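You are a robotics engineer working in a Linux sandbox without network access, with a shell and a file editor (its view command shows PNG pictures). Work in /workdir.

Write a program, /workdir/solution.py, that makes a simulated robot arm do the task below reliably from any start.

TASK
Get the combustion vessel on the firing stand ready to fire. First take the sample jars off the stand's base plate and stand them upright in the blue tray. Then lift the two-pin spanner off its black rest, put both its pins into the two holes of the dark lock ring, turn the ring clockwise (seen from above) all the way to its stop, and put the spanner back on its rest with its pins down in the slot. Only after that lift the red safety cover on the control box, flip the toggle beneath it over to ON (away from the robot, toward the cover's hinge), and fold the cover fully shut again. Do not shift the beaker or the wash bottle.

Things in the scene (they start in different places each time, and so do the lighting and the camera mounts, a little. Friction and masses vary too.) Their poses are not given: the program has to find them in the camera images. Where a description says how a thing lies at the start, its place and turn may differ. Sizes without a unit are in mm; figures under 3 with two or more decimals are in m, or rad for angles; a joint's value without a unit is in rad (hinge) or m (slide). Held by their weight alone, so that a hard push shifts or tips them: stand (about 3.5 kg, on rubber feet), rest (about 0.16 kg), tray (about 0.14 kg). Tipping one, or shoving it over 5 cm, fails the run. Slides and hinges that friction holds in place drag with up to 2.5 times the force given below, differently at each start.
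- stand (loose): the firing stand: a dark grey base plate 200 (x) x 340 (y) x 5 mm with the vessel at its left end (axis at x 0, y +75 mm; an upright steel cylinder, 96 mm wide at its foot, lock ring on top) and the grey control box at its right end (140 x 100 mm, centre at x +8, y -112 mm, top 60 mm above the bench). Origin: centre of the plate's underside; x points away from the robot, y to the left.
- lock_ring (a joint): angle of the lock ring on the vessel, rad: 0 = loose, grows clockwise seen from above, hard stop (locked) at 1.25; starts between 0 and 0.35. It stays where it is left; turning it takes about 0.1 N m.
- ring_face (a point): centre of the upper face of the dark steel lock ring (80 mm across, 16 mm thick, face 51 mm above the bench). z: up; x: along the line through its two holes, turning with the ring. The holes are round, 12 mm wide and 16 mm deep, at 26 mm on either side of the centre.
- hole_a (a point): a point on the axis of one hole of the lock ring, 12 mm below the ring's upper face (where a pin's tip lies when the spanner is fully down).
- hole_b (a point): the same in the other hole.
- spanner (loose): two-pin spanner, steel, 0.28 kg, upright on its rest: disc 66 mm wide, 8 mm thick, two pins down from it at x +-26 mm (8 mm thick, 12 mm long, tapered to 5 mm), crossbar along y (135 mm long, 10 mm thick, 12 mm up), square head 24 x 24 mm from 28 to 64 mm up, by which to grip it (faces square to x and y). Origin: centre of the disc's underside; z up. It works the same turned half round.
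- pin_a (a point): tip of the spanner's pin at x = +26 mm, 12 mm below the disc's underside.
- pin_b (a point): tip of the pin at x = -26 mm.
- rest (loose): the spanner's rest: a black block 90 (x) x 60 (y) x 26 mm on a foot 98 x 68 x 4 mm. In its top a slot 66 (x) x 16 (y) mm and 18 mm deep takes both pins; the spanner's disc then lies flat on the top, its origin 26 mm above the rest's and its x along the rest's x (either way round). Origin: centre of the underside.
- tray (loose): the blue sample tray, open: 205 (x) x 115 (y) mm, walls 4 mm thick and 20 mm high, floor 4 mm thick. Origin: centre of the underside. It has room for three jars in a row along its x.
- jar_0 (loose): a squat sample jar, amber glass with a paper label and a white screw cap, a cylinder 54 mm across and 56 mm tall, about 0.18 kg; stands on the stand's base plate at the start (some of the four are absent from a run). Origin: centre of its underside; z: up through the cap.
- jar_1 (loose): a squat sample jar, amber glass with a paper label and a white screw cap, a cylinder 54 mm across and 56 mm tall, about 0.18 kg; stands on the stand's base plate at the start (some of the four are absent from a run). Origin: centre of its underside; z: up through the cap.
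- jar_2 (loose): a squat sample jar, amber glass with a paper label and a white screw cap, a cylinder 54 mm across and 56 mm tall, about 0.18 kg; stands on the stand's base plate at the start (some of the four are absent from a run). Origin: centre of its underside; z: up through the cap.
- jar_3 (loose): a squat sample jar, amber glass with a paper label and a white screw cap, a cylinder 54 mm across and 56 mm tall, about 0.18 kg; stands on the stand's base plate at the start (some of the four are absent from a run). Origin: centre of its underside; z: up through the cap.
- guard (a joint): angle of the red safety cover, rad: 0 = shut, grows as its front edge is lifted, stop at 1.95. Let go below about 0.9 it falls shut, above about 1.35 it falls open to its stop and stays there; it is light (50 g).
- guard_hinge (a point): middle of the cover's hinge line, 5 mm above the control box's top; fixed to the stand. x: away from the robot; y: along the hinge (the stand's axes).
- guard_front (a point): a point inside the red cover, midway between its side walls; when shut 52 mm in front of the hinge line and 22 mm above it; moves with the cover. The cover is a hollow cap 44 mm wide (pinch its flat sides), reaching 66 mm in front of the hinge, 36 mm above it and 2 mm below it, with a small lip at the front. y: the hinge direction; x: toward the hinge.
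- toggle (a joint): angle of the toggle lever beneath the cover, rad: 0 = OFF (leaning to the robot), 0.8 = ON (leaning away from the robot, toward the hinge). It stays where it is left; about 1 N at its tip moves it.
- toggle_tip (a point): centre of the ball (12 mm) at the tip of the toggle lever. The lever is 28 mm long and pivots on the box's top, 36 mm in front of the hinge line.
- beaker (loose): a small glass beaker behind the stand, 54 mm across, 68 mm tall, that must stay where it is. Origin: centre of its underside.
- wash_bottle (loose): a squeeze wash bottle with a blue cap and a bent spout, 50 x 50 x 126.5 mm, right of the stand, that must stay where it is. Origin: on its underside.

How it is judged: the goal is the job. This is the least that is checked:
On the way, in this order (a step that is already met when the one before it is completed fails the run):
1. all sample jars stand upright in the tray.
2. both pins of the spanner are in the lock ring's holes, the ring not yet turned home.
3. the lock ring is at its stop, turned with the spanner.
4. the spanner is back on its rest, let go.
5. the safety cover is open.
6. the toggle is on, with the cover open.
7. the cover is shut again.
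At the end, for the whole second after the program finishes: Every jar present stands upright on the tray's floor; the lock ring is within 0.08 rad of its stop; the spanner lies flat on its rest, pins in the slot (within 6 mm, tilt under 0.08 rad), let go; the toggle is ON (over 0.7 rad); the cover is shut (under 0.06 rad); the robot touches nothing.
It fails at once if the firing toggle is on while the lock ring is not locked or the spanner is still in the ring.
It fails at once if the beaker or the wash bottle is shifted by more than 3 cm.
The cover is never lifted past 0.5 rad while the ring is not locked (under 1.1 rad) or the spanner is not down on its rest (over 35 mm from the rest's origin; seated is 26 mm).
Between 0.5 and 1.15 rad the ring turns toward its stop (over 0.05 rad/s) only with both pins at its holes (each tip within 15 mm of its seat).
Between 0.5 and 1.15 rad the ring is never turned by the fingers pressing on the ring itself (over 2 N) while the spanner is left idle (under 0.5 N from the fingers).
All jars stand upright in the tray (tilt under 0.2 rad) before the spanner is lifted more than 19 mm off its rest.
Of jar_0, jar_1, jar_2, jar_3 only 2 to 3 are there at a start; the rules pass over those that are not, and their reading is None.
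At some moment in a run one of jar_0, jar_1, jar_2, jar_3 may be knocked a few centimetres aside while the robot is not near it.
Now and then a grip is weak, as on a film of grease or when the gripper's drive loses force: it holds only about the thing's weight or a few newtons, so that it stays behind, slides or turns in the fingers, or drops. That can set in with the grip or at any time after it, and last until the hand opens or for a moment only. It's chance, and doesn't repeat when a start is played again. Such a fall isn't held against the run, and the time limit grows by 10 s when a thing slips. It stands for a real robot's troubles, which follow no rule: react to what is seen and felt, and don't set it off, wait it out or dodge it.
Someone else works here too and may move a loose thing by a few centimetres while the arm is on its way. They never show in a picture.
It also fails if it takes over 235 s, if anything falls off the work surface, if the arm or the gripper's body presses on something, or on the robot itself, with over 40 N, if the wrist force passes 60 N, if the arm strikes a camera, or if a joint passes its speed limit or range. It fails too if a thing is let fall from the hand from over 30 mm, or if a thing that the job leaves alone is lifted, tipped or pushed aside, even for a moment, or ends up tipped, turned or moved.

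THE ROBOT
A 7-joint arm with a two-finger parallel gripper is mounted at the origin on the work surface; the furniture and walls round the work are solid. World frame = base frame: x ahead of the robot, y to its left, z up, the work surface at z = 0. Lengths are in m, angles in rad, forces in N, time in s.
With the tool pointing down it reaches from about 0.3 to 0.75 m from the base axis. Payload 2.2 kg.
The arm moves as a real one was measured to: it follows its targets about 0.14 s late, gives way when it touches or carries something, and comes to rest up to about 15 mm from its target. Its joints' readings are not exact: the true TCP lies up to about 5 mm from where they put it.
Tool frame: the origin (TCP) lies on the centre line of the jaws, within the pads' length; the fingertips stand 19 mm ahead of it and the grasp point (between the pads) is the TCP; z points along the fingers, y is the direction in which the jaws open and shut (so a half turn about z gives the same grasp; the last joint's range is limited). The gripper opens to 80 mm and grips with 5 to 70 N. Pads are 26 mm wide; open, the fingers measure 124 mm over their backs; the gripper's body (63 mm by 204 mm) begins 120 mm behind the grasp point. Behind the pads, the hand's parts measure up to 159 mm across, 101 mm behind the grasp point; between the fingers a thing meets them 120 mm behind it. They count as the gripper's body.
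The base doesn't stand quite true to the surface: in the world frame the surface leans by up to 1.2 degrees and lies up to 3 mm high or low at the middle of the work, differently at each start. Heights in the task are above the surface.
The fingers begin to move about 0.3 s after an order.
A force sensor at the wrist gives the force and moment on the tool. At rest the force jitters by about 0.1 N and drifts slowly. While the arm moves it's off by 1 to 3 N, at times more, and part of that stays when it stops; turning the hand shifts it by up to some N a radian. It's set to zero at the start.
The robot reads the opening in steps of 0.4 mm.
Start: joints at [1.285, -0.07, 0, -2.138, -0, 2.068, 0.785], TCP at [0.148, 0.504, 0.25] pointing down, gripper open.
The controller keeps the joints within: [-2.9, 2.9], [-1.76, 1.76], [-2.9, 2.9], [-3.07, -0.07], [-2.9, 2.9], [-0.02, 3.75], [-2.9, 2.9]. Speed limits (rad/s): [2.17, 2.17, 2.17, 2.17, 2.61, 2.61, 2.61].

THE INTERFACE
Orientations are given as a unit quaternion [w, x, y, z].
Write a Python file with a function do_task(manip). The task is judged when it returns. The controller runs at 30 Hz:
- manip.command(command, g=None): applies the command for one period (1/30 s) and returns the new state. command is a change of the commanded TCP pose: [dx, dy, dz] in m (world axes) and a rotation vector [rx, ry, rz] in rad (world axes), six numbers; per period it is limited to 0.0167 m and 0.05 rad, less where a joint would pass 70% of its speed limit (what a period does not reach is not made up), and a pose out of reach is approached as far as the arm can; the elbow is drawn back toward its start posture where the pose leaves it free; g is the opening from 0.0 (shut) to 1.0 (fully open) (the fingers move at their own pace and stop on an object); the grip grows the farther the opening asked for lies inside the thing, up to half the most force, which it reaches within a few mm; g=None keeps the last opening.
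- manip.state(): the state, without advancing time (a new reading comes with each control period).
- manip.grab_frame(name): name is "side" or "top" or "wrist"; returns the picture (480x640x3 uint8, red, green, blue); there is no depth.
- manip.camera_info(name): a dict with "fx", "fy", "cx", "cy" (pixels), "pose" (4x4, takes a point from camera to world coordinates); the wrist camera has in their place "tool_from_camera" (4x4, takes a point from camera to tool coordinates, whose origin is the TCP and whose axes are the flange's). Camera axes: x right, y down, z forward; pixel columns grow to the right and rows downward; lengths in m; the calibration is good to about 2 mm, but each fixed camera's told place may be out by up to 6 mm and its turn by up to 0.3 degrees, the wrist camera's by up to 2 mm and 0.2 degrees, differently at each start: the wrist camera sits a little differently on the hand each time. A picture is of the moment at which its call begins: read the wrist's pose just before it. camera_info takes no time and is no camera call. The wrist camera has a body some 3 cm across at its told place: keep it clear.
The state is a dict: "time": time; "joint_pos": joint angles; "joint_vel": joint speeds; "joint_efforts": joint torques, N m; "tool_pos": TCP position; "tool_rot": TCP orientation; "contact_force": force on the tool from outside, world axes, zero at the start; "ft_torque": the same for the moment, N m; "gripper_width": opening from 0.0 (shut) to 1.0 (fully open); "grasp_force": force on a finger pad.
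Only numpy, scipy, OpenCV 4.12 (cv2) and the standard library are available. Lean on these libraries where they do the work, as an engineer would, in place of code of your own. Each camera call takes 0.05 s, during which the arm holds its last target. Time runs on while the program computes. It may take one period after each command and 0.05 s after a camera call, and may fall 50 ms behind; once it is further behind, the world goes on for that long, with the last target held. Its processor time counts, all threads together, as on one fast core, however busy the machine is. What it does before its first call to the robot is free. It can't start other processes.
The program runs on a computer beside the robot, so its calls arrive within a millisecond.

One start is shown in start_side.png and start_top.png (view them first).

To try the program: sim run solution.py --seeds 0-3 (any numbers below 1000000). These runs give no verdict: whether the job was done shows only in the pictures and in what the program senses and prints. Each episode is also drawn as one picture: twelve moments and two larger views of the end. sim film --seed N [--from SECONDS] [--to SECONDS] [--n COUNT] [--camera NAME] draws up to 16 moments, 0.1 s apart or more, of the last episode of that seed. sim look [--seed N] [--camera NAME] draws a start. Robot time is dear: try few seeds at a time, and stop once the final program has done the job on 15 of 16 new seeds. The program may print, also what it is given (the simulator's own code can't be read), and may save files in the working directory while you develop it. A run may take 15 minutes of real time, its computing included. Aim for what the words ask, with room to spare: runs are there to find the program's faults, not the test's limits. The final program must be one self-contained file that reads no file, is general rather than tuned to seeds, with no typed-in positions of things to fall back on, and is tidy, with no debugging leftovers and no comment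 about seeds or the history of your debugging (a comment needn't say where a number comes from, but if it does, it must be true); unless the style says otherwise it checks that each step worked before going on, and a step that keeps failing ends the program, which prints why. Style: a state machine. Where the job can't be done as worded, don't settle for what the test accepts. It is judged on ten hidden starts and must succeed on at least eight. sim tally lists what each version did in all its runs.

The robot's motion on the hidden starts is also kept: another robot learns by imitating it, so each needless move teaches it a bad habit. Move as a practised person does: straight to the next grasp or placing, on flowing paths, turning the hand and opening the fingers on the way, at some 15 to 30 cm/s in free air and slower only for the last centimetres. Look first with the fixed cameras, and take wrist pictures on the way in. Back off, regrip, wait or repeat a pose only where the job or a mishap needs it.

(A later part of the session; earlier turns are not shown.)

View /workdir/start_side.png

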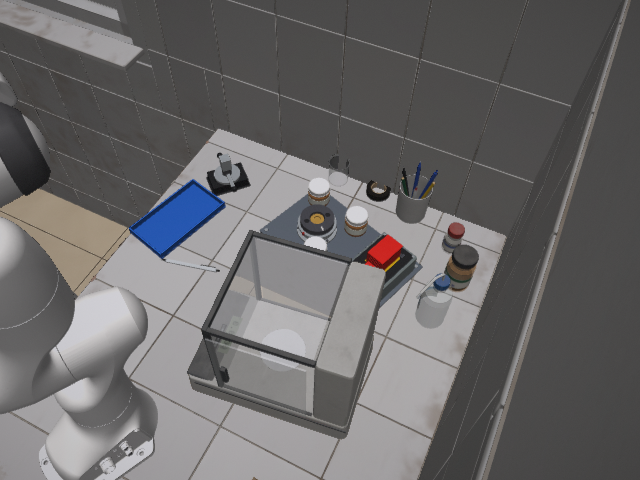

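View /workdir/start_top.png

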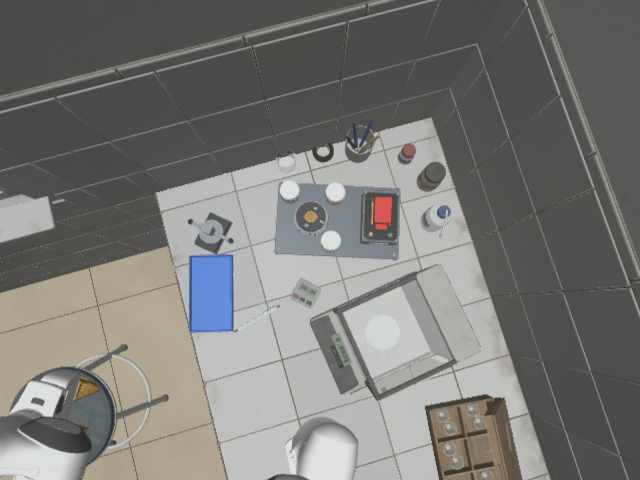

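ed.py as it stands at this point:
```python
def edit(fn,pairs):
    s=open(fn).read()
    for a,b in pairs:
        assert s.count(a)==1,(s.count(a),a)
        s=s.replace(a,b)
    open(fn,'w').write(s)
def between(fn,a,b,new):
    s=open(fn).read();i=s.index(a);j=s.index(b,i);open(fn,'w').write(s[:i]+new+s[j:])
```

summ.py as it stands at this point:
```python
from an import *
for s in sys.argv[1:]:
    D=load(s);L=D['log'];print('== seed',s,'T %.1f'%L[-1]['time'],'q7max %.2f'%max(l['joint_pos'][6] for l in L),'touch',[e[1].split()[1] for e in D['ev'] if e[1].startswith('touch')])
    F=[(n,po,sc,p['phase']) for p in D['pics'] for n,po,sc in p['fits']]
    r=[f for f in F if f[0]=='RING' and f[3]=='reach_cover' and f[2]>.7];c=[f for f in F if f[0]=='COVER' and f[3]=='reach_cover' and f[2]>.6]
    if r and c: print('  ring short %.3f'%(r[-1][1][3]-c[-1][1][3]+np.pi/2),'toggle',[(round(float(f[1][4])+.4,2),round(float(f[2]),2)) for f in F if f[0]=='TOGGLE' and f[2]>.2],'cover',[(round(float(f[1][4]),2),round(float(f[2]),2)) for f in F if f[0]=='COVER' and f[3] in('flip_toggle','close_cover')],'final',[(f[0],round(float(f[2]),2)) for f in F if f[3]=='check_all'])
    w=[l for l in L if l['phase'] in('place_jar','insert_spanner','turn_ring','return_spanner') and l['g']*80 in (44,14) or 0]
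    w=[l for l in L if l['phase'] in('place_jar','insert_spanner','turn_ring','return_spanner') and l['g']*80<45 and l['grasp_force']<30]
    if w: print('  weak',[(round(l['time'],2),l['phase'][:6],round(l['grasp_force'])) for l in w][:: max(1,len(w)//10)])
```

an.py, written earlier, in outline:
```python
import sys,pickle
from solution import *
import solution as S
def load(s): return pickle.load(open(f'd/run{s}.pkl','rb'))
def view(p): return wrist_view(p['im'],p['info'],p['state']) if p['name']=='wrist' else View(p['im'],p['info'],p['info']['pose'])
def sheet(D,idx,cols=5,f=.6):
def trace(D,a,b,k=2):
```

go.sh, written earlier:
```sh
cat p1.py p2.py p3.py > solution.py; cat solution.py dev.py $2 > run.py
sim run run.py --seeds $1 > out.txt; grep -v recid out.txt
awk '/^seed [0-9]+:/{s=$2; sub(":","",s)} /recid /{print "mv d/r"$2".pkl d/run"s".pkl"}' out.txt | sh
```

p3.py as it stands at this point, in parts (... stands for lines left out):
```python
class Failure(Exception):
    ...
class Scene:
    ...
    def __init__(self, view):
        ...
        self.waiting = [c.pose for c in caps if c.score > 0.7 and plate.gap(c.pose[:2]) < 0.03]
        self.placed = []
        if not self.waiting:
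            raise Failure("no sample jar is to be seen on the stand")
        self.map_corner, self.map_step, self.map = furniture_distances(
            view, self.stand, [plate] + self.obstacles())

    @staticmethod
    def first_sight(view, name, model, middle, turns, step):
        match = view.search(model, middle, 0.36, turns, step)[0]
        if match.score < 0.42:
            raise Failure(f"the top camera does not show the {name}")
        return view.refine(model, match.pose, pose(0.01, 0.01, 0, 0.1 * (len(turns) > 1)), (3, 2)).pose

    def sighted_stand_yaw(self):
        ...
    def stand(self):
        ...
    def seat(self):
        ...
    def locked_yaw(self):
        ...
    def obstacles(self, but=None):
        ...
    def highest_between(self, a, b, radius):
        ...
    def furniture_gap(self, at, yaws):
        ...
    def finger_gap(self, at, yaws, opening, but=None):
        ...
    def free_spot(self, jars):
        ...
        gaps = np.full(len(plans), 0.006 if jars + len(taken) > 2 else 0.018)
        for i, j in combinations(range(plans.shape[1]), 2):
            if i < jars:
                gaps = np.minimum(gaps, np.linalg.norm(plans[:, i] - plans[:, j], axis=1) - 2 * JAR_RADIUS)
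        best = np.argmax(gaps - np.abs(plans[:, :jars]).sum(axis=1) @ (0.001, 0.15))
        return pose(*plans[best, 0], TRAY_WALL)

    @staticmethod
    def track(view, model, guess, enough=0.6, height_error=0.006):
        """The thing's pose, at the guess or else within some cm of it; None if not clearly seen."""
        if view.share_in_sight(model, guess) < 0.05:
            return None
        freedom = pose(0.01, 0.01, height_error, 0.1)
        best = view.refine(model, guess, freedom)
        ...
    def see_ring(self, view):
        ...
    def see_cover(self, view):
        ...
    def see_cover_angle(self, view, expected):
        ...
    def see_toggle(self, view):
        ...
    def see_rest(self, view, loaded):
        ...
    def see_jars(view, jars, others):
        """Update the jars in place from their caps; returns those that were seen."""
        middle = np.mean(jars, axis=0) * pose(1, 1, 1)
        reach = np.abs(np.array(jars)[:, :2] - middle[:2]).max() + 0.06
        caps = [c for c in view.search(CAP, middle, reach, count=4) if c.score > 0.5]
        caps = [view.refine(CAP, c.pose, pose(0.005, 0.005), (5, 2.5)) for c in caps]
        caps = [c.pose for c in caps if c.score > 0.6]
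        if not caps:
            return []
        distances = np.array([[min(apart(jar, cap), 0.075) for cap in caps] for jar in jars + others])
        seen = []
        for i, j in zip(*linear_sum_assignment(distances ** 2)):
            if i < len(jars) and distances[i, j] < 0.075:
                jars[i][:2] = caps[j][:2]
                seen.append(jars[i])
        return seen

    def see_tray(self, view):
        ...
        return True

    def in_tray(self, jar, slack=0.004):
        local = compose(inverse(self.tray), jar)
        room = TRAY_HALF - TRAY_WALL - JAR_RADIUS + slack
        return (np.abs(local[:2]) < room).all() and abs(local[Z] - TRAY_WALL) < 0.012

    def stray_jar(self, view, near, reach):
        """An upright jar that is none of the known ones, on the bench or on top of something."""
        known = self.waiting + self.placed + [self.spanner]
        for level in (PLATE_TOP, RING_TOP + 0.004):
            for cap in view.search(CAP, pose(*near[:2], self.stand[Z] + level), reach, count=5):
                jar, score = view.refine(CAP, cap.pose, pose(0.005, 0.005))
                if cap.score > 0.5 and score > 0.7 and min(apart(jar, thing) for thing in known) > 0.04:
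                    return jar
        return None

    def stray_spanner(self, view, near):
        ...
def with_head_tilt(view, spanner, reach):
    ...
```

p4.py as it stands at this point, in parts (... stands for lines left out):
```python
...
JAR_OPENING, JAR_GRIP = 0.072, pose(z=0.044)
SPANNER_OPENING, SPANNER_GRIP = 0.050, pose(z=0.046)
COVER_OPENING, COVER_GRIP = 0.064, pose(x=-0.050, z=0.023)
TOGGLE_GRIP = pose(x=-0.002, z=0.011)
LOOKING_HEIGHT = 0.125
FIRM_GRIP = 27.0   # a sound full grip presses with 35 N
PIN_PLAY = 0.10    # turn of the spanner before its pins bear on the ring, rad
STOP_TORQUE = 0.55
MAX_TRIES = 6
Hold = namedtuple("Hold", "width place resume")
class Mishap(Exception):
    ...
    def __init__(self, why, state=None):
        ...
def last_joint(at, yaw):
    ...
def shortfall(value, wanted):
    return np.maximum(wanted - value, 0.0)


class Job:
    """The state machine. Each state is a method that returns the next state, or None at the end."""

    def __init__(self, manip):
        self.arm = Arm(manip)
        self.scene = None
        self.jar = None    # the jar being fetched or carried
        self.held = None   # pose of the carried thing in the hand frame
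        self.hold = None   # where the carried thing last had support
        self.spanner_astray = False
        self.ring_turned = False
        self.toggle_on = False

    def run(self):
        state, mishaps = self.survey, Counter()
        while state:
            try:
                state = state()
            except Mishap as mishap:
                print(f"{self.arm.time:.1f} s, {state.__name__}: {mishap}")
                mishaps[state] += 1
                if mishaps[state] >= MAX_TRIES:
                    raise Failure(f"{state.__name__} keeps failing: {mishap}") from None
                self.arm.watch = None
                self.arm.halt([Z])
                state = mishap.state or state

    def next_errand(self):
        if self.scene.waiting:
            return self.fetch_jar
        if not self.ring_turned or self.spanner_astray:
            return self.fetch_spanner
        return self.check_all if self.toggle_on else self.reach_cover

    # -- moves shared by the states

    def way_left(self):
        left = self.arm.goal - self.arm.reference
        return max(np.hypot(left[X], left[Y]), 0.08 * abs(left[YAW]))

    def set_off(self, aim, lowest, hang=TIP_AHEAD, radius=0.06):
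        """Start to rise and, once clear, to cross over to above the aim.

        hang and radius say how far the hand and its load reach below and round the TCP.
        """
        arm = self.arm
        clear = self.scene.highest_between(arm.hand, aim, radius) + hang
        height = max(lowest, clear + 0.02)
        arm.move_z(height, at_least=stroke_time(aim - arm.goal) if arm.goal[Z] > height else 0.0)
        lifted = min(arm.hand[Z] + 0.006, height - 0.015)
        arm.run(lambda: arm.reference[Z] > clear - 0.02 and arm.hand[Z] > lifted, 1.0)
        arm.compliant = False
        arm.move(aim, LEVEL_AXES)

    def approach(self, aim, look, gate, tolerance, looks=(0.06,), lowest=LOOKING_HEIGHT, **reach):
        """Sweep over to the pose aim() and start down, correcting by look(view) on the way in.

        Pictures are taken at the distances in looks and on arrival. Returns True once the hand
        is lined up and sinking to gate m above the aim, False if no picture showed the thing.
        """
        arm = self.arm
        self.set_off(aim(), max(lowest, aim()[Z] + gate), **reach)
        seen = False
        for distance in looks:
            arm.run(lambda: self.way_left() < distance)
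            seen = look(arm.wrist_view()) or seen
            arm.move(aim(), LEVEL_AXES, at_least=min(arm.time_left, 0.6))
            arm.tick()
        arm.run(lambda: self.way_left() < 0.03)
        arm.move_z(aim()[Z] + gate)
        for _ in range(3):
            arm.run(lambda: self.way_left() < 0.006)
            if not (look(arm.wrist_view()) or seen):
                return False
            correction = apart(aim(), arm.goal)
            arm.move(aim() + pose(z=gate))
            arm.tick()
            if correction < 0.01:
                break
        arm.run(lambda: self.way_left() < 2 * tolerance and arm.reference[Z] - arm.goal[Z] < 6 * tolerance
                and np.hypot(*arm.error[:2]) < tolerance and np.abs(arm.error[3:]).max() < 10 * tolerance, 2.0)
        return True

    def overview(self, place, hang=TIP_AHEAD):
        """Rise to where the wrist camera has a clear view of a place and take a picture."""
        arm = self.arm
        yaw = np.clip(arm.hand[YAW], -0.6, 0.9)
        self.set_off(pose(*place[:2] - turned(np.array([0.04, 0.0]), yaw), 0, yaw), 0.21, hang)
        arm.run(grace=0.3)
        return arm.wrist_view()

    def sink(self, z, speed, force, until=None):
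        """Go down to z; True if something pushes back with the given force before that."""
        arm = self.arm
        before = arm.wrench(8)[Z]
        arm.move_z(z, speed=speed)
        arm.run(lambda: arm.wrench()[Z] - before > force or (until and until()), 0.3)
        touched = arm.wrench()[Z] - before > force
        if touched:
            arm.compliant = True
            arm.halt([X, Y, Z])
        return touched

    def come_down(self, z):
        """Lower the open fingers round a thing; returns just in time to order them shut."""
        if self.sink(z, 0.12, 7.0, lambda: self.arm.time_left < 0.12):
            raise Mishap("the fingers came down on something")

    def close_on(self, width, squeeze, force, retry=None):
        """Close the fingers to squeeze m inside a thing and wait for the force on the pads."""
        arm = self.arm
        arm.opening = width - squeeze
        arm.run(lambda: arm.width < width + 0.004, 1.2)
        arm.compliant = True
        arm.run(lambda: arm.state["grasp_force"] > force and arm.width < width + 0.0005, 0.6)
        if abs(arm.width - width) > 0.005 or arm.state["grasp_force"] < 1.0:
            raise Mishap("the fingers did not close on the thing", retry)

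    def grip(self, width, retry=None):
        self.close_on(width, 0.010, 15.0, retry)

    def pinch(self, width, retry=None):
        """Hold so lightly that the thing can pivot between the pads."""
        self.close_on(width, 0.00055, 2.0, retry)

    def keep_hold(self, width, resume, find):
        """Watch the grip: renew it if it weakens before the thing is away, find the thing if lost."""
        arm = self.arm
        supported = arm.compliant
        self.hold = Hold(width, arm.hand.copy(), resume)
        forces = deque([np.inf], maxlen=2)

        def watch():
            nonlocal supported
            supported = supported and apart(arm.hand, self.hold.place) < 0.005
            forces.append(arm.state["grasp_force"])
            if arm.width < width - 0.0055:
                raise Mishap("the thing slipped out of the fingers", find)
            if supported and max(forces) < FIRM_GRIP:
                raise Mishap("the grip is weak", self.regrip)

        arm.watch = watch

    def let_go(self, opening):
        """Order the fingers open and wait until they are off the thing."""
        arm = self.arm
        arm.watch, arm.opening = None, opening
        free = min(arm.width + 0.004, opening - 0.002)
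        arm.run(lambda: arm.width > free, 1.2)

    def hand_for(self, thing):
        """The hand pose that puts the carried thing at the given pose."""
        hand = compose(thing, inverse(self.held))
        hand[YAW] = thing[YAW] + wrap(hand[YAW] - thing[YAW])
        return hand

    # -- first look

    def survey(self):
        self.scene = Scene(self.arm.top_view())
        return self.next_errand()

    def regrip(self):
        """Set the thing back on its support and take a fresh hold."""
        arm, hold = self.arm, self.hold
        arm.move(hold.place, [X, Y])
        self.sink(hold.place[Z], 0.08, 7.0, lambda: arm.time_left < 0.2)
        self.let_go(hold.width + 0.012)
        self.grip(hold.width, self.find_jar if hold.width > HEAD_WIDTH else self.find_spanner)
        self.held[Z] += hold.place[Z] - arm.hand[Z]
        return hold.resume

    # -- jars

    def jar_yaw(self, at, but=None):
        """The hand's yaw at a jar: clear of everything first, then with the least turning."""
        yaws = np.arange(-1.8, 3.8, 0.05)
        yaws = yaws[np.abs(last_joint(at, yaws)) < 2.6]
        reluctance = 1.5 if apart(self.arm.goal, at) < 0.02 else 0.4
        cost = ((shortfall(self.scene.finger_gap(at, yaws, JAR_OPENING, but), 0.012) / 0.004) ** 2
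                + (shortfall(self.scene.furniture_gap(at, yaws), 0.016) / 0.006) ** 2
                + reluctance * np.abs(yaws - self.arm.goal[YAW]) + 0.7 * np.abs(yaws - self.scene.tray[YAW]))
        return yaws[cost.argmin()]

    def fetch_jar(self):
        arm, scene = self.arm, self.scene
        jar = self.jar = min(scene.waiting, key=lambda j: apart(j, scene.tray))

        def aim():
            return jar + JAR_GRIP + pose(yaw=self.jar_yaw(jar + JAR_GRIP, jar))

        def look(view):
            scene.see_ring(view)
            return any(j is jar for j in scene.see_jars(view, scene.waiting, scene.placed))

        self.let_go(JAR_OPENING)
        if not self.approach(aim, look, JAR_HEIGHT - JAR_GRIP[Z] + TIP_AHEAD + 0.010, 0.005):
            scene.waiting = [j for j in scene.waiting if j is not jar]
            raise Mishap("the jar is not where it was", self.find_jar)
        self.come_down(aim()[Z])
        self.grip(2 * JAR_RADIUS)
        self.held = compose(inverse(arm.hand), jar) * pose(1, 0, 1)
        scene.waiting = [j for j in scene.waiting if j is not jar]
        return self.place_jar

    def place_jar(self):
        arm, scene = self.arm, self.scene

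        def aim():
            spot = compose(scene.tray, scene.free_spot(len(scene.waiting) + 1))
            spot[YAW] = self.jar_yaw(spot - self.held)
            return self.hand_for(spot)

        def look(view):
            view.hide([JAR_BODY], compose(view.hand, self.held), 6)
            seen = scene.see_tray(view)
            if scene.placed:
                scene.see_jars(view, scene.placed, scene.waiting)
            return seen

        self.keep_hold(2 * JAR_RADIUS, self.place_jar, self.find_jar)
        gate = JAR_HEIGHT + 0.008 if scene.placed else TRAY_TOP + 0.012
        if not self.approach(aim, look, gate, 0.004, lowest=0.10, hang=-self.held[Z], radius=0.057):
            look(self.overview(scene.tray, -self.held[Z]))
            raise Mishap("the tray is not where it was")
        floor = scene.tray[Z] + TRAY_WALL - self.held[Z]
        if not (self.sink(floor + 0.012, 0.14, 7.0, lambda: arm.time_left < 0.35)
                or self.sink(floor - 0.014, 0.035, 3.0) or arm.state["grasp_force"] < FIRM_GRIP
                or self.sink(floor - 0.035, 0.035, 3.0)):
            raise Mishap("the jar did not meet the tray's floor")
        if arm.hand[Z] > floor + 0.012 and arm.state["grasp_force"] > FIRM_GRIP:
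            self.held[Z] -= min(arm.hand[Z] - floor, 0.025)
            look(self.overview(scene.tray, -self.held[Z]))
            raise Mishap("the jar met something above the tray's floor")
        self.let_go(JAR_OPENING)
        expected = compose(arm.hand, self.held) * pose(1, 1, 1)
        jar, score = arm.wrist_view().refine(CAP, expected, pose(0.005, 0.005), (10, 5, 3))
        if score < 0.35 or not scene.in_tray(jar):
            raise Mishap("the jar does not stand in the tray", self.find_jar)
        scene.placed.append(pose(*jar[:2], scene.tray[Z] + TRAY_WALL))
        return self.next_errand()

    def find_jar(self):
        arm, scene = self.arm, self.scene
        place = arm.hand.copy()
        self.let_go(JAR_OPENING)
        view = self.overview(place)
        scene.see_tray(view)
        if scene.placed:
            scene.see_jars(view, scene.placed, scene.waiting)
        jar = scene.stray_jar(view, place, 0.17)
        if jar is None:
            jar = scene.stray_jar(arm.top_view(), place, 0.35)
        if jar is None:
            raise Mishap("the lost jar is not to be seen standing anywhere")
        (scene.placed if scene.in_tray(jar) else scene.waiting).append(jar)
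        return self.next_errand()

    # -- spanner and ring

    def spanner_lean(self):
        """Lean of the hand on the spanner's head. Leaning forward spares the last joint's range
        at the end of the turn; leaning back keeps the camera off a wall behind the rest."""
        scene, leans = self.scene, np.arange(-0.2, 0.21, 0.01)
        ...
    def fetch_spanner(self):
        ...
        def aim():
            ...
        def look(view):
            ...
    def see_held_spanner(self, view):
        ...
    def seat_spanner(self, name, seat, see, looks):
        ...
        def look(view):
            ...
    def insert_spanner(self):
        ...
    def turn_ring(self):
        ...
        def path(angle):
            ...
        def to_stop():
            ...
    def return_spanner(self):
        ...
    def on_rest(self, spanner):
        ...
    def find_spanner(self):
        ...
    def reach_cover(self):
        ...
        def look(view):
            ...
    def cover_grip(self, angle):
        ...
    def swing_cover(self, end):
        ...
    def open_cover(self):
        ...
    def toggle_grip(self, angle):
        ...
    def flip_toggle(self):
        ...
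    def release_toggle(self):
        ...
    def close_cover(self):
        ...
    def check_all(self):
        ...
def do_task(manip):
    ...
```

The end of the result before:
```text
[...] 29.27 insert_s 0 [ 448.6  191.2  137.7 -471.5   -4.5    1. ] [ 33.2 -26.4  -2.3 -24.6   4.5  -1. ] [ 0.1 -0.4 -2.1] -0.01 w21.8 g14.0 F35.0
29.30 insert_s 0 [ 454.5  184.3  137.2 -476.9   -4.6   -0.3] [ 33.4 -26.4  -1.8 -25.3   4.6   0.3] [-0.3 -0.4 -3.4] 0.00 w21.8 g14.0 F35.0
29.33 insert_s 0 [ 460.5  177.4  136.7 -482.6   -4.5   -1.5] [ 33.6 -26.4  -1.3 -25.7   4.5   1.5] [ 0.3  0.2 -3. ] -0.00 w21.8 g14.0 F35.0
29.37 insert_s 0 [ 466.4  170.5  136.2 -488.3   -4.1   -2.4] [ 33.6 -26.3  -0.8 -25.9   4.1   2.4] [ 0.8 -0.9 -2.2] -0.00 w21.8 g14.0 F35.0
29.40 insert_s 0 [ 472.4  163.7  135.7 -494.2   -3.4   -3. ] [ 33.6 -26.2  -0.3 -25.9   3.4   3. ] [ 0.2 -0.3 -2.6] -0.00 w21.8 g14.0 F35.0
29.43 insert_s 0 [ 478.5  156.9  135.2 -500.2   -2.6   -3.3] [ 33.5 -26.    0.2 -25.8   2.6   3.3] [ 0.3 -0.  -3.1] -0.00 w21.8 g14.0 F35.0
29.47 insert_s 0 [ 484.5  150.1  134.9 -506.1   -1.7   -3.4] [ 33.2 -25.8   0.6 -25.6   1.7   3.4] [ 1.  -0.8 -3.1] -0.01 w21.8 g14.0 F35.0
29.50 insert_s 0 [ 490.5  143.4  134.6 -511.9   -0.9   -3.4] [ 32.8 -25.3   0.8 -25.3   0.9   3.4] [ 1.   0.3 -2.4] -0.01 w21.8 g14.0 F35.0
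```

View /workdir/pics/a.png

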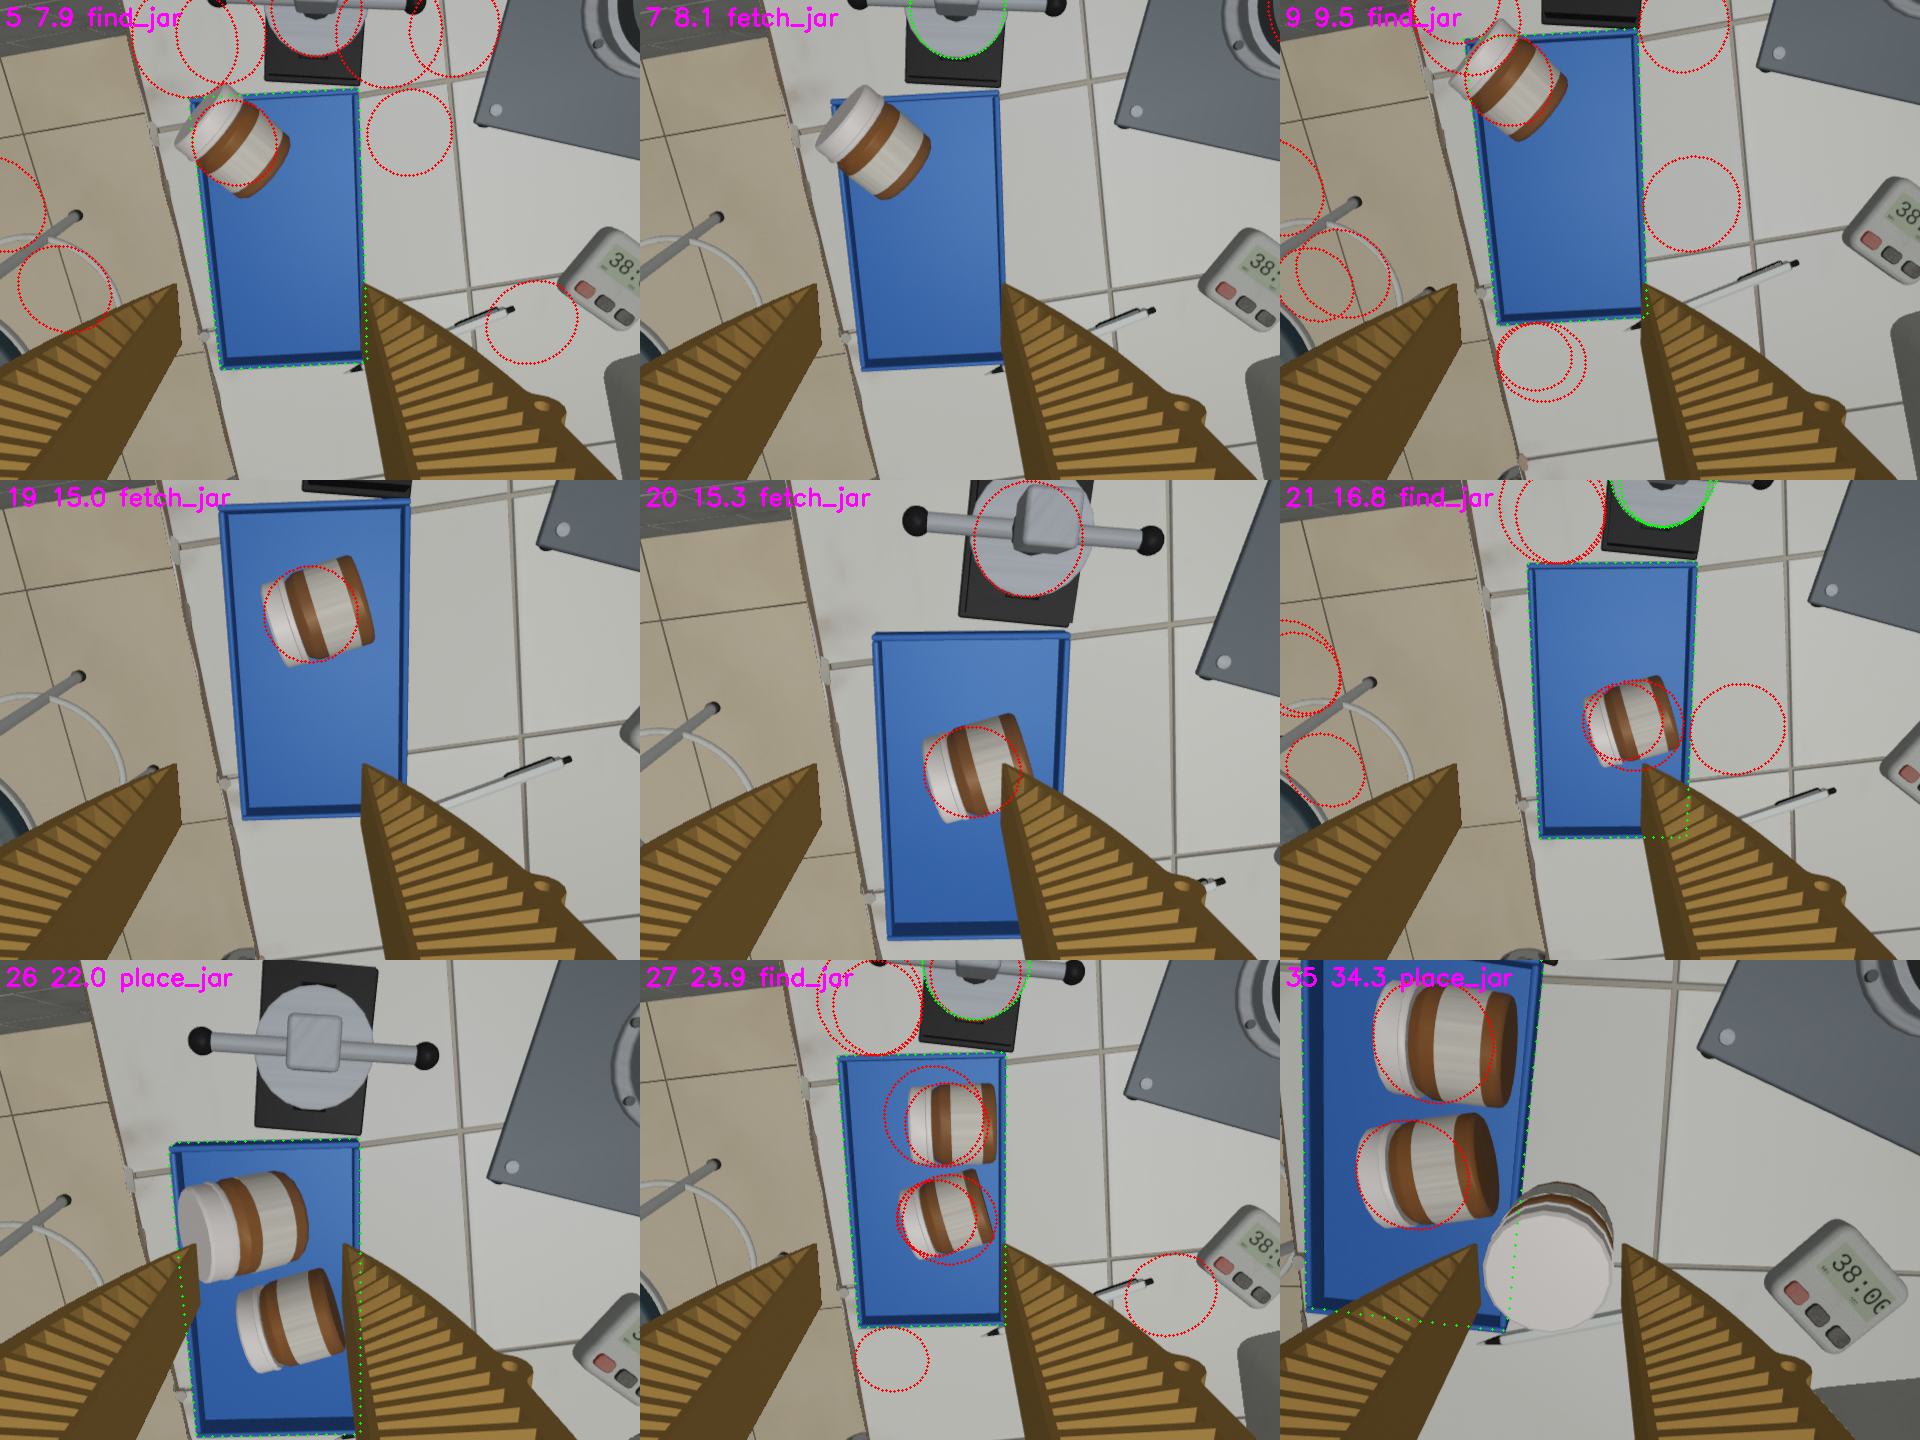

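```bash
cd /workdir && cat > e1.py <<'EOF'
from ed import *
edit('p3.py',[('''    @staticmethod
    def see_jars(view, jars, others):''','''    def see_jars(self, view, jars, others):'''),
('''        caps = [c.pose for c in caps if c.score > 0.6]
''','''        caps = [c.pose for c in caps if c.score > 0.6 and apart(c.pose, self.rest) > 0.04]
'''),
('''    def stray_jar(self, view, near, reach):''','''    def stray_jar(self, view, near):'''),
('''self.waiting + self.placed + [self.spanner]
''','''self.waiting + self.placed + [self.rest]
'''),
('''level), reach, count=5)''','''level), 0.13, count=5)''')])
edit('p4.py',[('''        self.spanner_astray = False
        self.ring_turned''','''        self.lost_at = None  # where the hand was at the last mishap
        self.spanner_astray = False
        self.ring_turned'''),
('''                self.arm.watch = None
                self.arm.halt([Z])
''','''                self.lost_at, self.arm.watch = self.arm.hand.copy(), None
                self.arm.halt([Z])
''')])
between('p4.py','    def find_jar','    # -- spanner and ring','''    def find_jar(self):
        """Look for a jar that is unaccounted for: where it went missing, then along its way."""
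        scene = self.scene
        self.let_go(JAR_OPENING)
        for place in (self.lost_at, scene.tray, scene.ring):
            view = self.overview(place)
            scene.see_tray(view)
            if scene.placed:
                scene.see_jars(view, scene.placed, scene.waiting)
            jar = scene.stray_jar(view, place)
            if jar is not None:
                (scene.placed if scene.in_tray(jar) else scene.waiting).append(jar)
                return self.next_errand()
        raise Failure("a jar is missing and is not to be seen standing anywhere")

''')
EOF
python3 e1.py && sh go.sh 11-14 && python3 summ.py 11 12 13 14
```

```text
seed 11: ran (59.17 s, 0.33 s of it while the program computed)
  peaks (forces smoothed over 0.04 s; joint_speed as a share of its limit): {'wrist_N': 9.91, 'joint_speed': 0.41}; upsets: ['jar_3 knocked at 20.1 s']
  printed:
    31.6 s, insert_spanner: the ring is not where it was
    45.5 s, reach_cover: the ring was not seen on the way
    57.6 s: ready to fire
    end 57.7
seed 12: ran (43.37 s, 0.32 s of it while the program computed)
  peaks (forces smoothed over 0.04 s; joint_speed as a share of its limit): {'wrist_N': 9.36, 'joint_speed': 0.39}; upsets: ['jar_0 knocked at 19.6 s']
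  printed:
    41.8 s: ready to fire
    end 41.9
seed 13: ran (54.33 s, 0.36 s of it while the program computed)
  peaks (forces smoothed over 0.04 s; joint_speed as a share of its limit): {'wrist_N': 7.68, 'joint_speed': 0.39}; upsets: ['tray was moved 32 mm at 1.7 s', 'jar_0 knocked at 41.8 s']
  printed:
    28.4 s, insert_spanner: the grip is weak
    52.7 s: ready to fire
    end 52.8
seed 14: ran (49.35 s, 0.32 s of it while the program computed)
  peaks (forces smoothed over 0.04 s; joint_speed as a share of its limit): {'wrist_N': 8.55, 'joint_speed': 0.44}; upsets: ['jar_2 knocked at 41.1 s']
  printed:
    47.7 s: ready to fire
    end 47.8
seed 11 drawn, picture: /workdir/pics/film_30_11.png
seed 12 drawn, picture: /workdir/pics/film_30_12.png
seed 13 drawn, picture: /workdir/pics/film_30_13.png
seed 14 drawn, picture: /workdir/pics/film_30_14.png
4 run
== seed 11 T 57.6 q7max 2.52 touch ['16.2', '13.6', '16.9', '13.2', '16.3']
  ring short -0.000 toggle [(0.82, 0.62)] cover [(1.95, 0.93), (0.12, 0.98)] final [('TRAY', 0.97), ('CAP', 1.0), ('CAP', 0.96), ('CAP', 0.96), ('CAP', 0.58), ('LOADED_REST', 1.0)]
== seed 12 T 41.8 q7max 2.73 touch ['15.3', '15.3', '11.8', '13.0']
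  ring short -0.001 toggle [(0.79, 0.67)] cover [(1.93, 0.97), (0.11, 0.97)] final [('TRAY', 0.95), ('CAP', 1.0), ('CAP', 1.0), ('LOADED_REST', 1.0)]
== seed 13 T 52.7 q7max 2.70 touch ['18.3', '15.4', '20.6', '9.2', '13.3']
  ring short -0.011 toggle [(0.82, 0.67)] cover [(1.98, 0.9), (0.09, 0.98)] final [('TRAY', 0.93), ('CAP', 1.0), ('CAP', 1.0), ('CAP', 1.0), ('LOADED_REST', 1.0)]
  weak [(28.42, 'insert', 26), (28.45, 'insert', 14)]
== seed 14 T 47.7 q7max 2.46 touch ['18.5', '17.7', '15.3', '11.4', '12.9']
  ring short -0.002 toggle [(0.79, 0.75)] cover [(1.96, 0.97), (0.12, 0.99)] final [('TRAY', 0.93), ('CAP', 1.0), ('CAP', 1.0), ('CAP', 1.0), ('CAP', 0.54), ('LOADED_REST', 1.0)]
```

```bash
cd /workdir && python3 an.py 11 | sed -n '1,200p' | grep -v CAP; python3 -c "
from an import *
D=load(11);sheet(D,[i for i,p in enumerate(D['pics']) if p['phase'] in('insert_spanner','reach_cover')],4,.75)"
```

View /workdir/pics/a.png

```text
0.00 survey
0.25 fetch_jar
4.78 place_jar
7.82 touch 16.2 mm above target; off [ 0.   0.   0.   0.7 -2.9  1.4]
8.27 fetch_jar
11.83 place_jar
15.73 touch 13.6 mm above target; off [ 0.   0.   0.  -0.3 -2.2  0.4]
16.18 fetch_jar
20.22 place_jar
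24.48 touch 16.9 mm above target; off [ 0.   0.   0.  -0.1 -3.8  1.4]
24.93 fetch_spanner
27.97 insert_spanner
31.60 insert_spanner
33.52 touch 13.2 mm above target; off [ 0.   0.   0.  -0.  -0.7  0.5]
33.52 turn_ring
36.02 return_spanner
39.80 touch 16.3 mm above target; off [ 0.   0.   0.   3.5 -2.7 -6. ]
40.25 reach_cover
45.53 reach_cover
46.72 open_cover
50.05 flip_toggle
52.57 release_toggle
53.25 close_cover
57.63 check_all
0 0.0 TRAY [391.9 284.8   0.    8.6   0.    0. ] 1.00
0 0.0 LOADED_REST [558.1 282.5   0.  153.6   0.    0. ] 0.66
0 0.0 BRASS_BOSS [585.5   0.5  51.    0.    0.    0. ] 1.00
0 0.0 COVER [ 628.3 -188.8   65.   -43.4    0.     0. ] 1.00
1 3.0 RING [ 588.5    1.3   51.  -469.9    0.     0. ] 0.73
2 3.5 RING [ 588.6   -1.1   40.9 -473.7    0.     0. ] 0.81
2 3.5 RING [ 588.6   -1.2   40.8 -478.3    0.     0. ] 0.83
3 6.2 TRAY [390.  288.3 -11.   16.3   0.    0. ] 0.84
3 6.2 TRAY [389.7 288.5 -12.3  16.6   0.    0. ] 0.84
4 6.5 TRAY [391.9 284.9 -15.   12.2   0.    0. ] 1.00
6 10.2 RING [ 588.8   -0.7   44.1 -475.4    0.     0. ] 0.67
6 10.2 RING [ 588.8   -0.7   44.1 -475.9    0.     0. ] 0.67
7 10.6 RING [ 588.6   -0.4   39.6 -482.7    0.     0. ] 0.76
7 10.6 RING [ 588.6   -0.4   39.6 -482.7    0.     0. ] 0.76
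8 13.8 TRAY [391.7 288.6 -20.6  10.8   0.    0. ] 0.90
9 14.3 TRAY [393.6 284.3 -14.8  10.8   0.    0. ] 0.94
11 18.5 RING [ 588.6   -1.3   36.2 -464.9    0.     0. ] 0.55
11 18.5 RING [ 588.6   -1.4   41.1 -461.6    0.     0. ] 0.66
12 19.0 RING [ 589.2   -0.2   45.8 -469.2    0.     0. ] 0.77
12 19.0 RING [ 589.    -0.2   45.5 -469.2    0.     0. ] 0.77
13 22.8 TRAY [397.4 287.9 -18.4  18.6   0.    0. ] 0.86
13 22.8 TRAY [397.4 287.9 -18.4  18.6   0.    0. ] 0.88
14 23.3 TRAY [397.4 284.7 -13.9  18.6   0.    0. ] 1.00
16 26.3 LOADED_REST [560.2 283.2 -13.5 126.    0.    0. ] 0.49
16 26.3 LOADED_REST [564.8 283.8 -14.4 125.7   0.    0. ] 0.74
17 26.6 LOADED_REST [559.7 283.  -15.  117.3   0.    0. ] 0.91
18 29.4 SPANNER [ 572.4  123.1   86.  -203.     3.2   -0.9] 0.94
18 29.4 HEAD_EDGE [ 572.4  123.1   98.  -203.    14.6   -0.9] 1.00
18 29.4 RING [ 588.6   -1.1   45.3 -474.9    0.     0. ] 0.66
18 29.4 RING [ 588.7   -1.1   45.5 -474.4    0.     0. ] 0.66
19 29.7 SPANNER [ 578.3   64.7   85.  -323.    12.7    0. ] 0.97
19 29.7 HEAD_EDGE [ 578.5   64.7   97.  -323.    13.5    0. ] 1.00
19 29.7 RING [ 588.    -0.6   43.6 -475.     0.     0. ] 0.66
19 29.7 RING [ 587.9   -0.6   43.6 -474.7    0.     0. ] 0.66
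20 30.0 SPANNER [ 584.4   15.7   85.9 -426.9    4.7    2.6] 0.97
20 30.0 HEAD_EDGE [ 584.4   15.6   97.9 -426.9    5.5    2.6] 1.00
20 30.0 RING [ 588.5    0.2   45.5 -494.     0.     0. ] 0.73
21 31.6 SPANNER [ 548.9   15.1  170.8 -429.7   15.6   -0.4] 1.00
21 31.6 HEAD_EDGE [ 549.1   15.   182.8 -429.7   15.2   -0.4] 1.00
21 31.6 RING [ 587.4    0.5   41.9 -477.6    0.     0. ] 0.97
22 31.6 SPANNER [ 549.1   15.2  170.3 -429.5   14.2   -0.1] 1.00
22 31.6 HEAD_EDGE [ 549.2   15.1  182.3 -429.5   15.    -0.1] 1.00
22 31.6 RING [ 587.4    0.5   41.9 -478.6    0.     0. ] 0.97
23 31.7 SPANNER [ 549.    15.6  169.7 -428.5   14.4    0. ] 1.00
23 31.7 HEAD_EDGE [ 549.1   15.5  181.7 -428.5   14.9    0. ] 1.00
23 31.7 RING [ 587.4    0.5   42.  -477.     0.     0. ] 0.97
24 32.2 SPANNER [ 563.9    6.3  148.1 -450.8   -2.9    1.9] 1.00
24 32.2 HEAD_EDGE [ 563.8    6.3  160.1 -450.8   -1.5    1.9] 1.00
24 32.2 RING [ 588.3   -0.1   42.  -453.8    0.     0. ] 0.84
24 32.2 RING [ 588.3   -0.1   42.  -453.8    0.     0. ] 0.84
25 38.7 SPANNER [560.3 266.2  80.2  23.2   2.3  -2. ] 1.00
25 38.7 HEAD_EDGE [560.3 266.3  92.2  23.2   1.2  -2. ] 1.00
25 38.7 REST [557.9 285.1 -14.1 122.1   0.    0. ] 0.96
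26 40.2 SPANNER [557.9 283.8  16.2 119.4   0.    0. ] 1.00
27 42.3 RING [  586.7    -4.     30.1 -1554.4     0.      0. ] 0.54
28 42.9 RING [  588.2    -1.1    43.6 -1623.8     0.      0. ] 0.63
28 42.9 COVER [ 631.3 -193.3   56.9  -54.3    0.     0. ] 0.60
28 42.9 COVER [ 626.3 -193.1   56.5  -54.     0.     0. ] 0.91
29 43.4 COVER [ 624.4 -188.9   52.3  -55.8    0.     0. ] 0.55
29 43.4 COVER [ 625.6 -188.2   61.3  -53.7    0.     0. ] 0.88
30 45.5 RING [  587.6    -0.5    41.4 -1627.7     0.      0. ] 0.98
30 45.5 COVER [ 626.2 -194.1   53.6  -53.3    0.     0. ] 0.76
30 45.5 COVER [ 630.  -186.3   70.7  -55.1    0.     0. ] 0.82
31 45.7 RING [  587.6    -0.7    41.4 -1627.      0.      0. ] 0.98
31 45.7 COVER [ 629.9 -186.5   71.   -55.3    0.     0. ] 0.82
31 45.7 COVER [ 629.9 -186.5   70.9  -55.1    0.     0. ] 0.82
32 46.3 RING [  589.5    -4.6    47.9 -1628.9     0.      0. ] 0.52
32 46.3 RING [  588.3    -3.1    38.9 -1611.9     0.      0. ] 0.61
32 46.3 COVER [ 630.5 -190.2   68.9  -52.7    0.     0. ] 0.64
32 46.3 COVER [ 629.9 -195.7   54.4  -52.2    0.     0. ] 0.85
33 46.6 RING [  587.6     1.2    41.4 -1624.8     0.      0. ] 0.78
33 46.6 RING [  587.7     1.2    41.4 -1624.8     0.      0. ] 0.81
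33 46.6 COVER [ 626.6 -190.3   56.1  -53.7    0.     0. ] 0.58
33 46.6 COVER [ 627.1 -188.2   60.9  -53.7    0.     0. ] 0.90
34 50.5 COVER [ 627.  -187.9   60.3  -53.7 1949.3    0. ] 0.93
35 53.2 TOGGLE [ 591.2 -186.3   55.9  -53.7 -400.     0. ] 0.00
35 53.2 TOGGLE [ 591.2 -186.3   55.9  -53.7 -133.3    0. ] 0.00
35 53.2 TOGGLE [ 591.2 -186.3   55.9  -53.7  133.3    0. ] 0.00
35 53.2 TOGGLE [ 591.2 -185.1   55.9  -53.7  415.5    0. ] 0.62
36 57.6 COVER [ 625.4 -187.8   58.3  -53.7  119.9    0. ] 0.98
37 57.6 TRAY [398.5 291.1 -25.6  16.2   0.    0. ] 0.97
37 57.6 LOADED_REST [564.7 297.  -56.6 120.2   0.    0. ] 1.00
```

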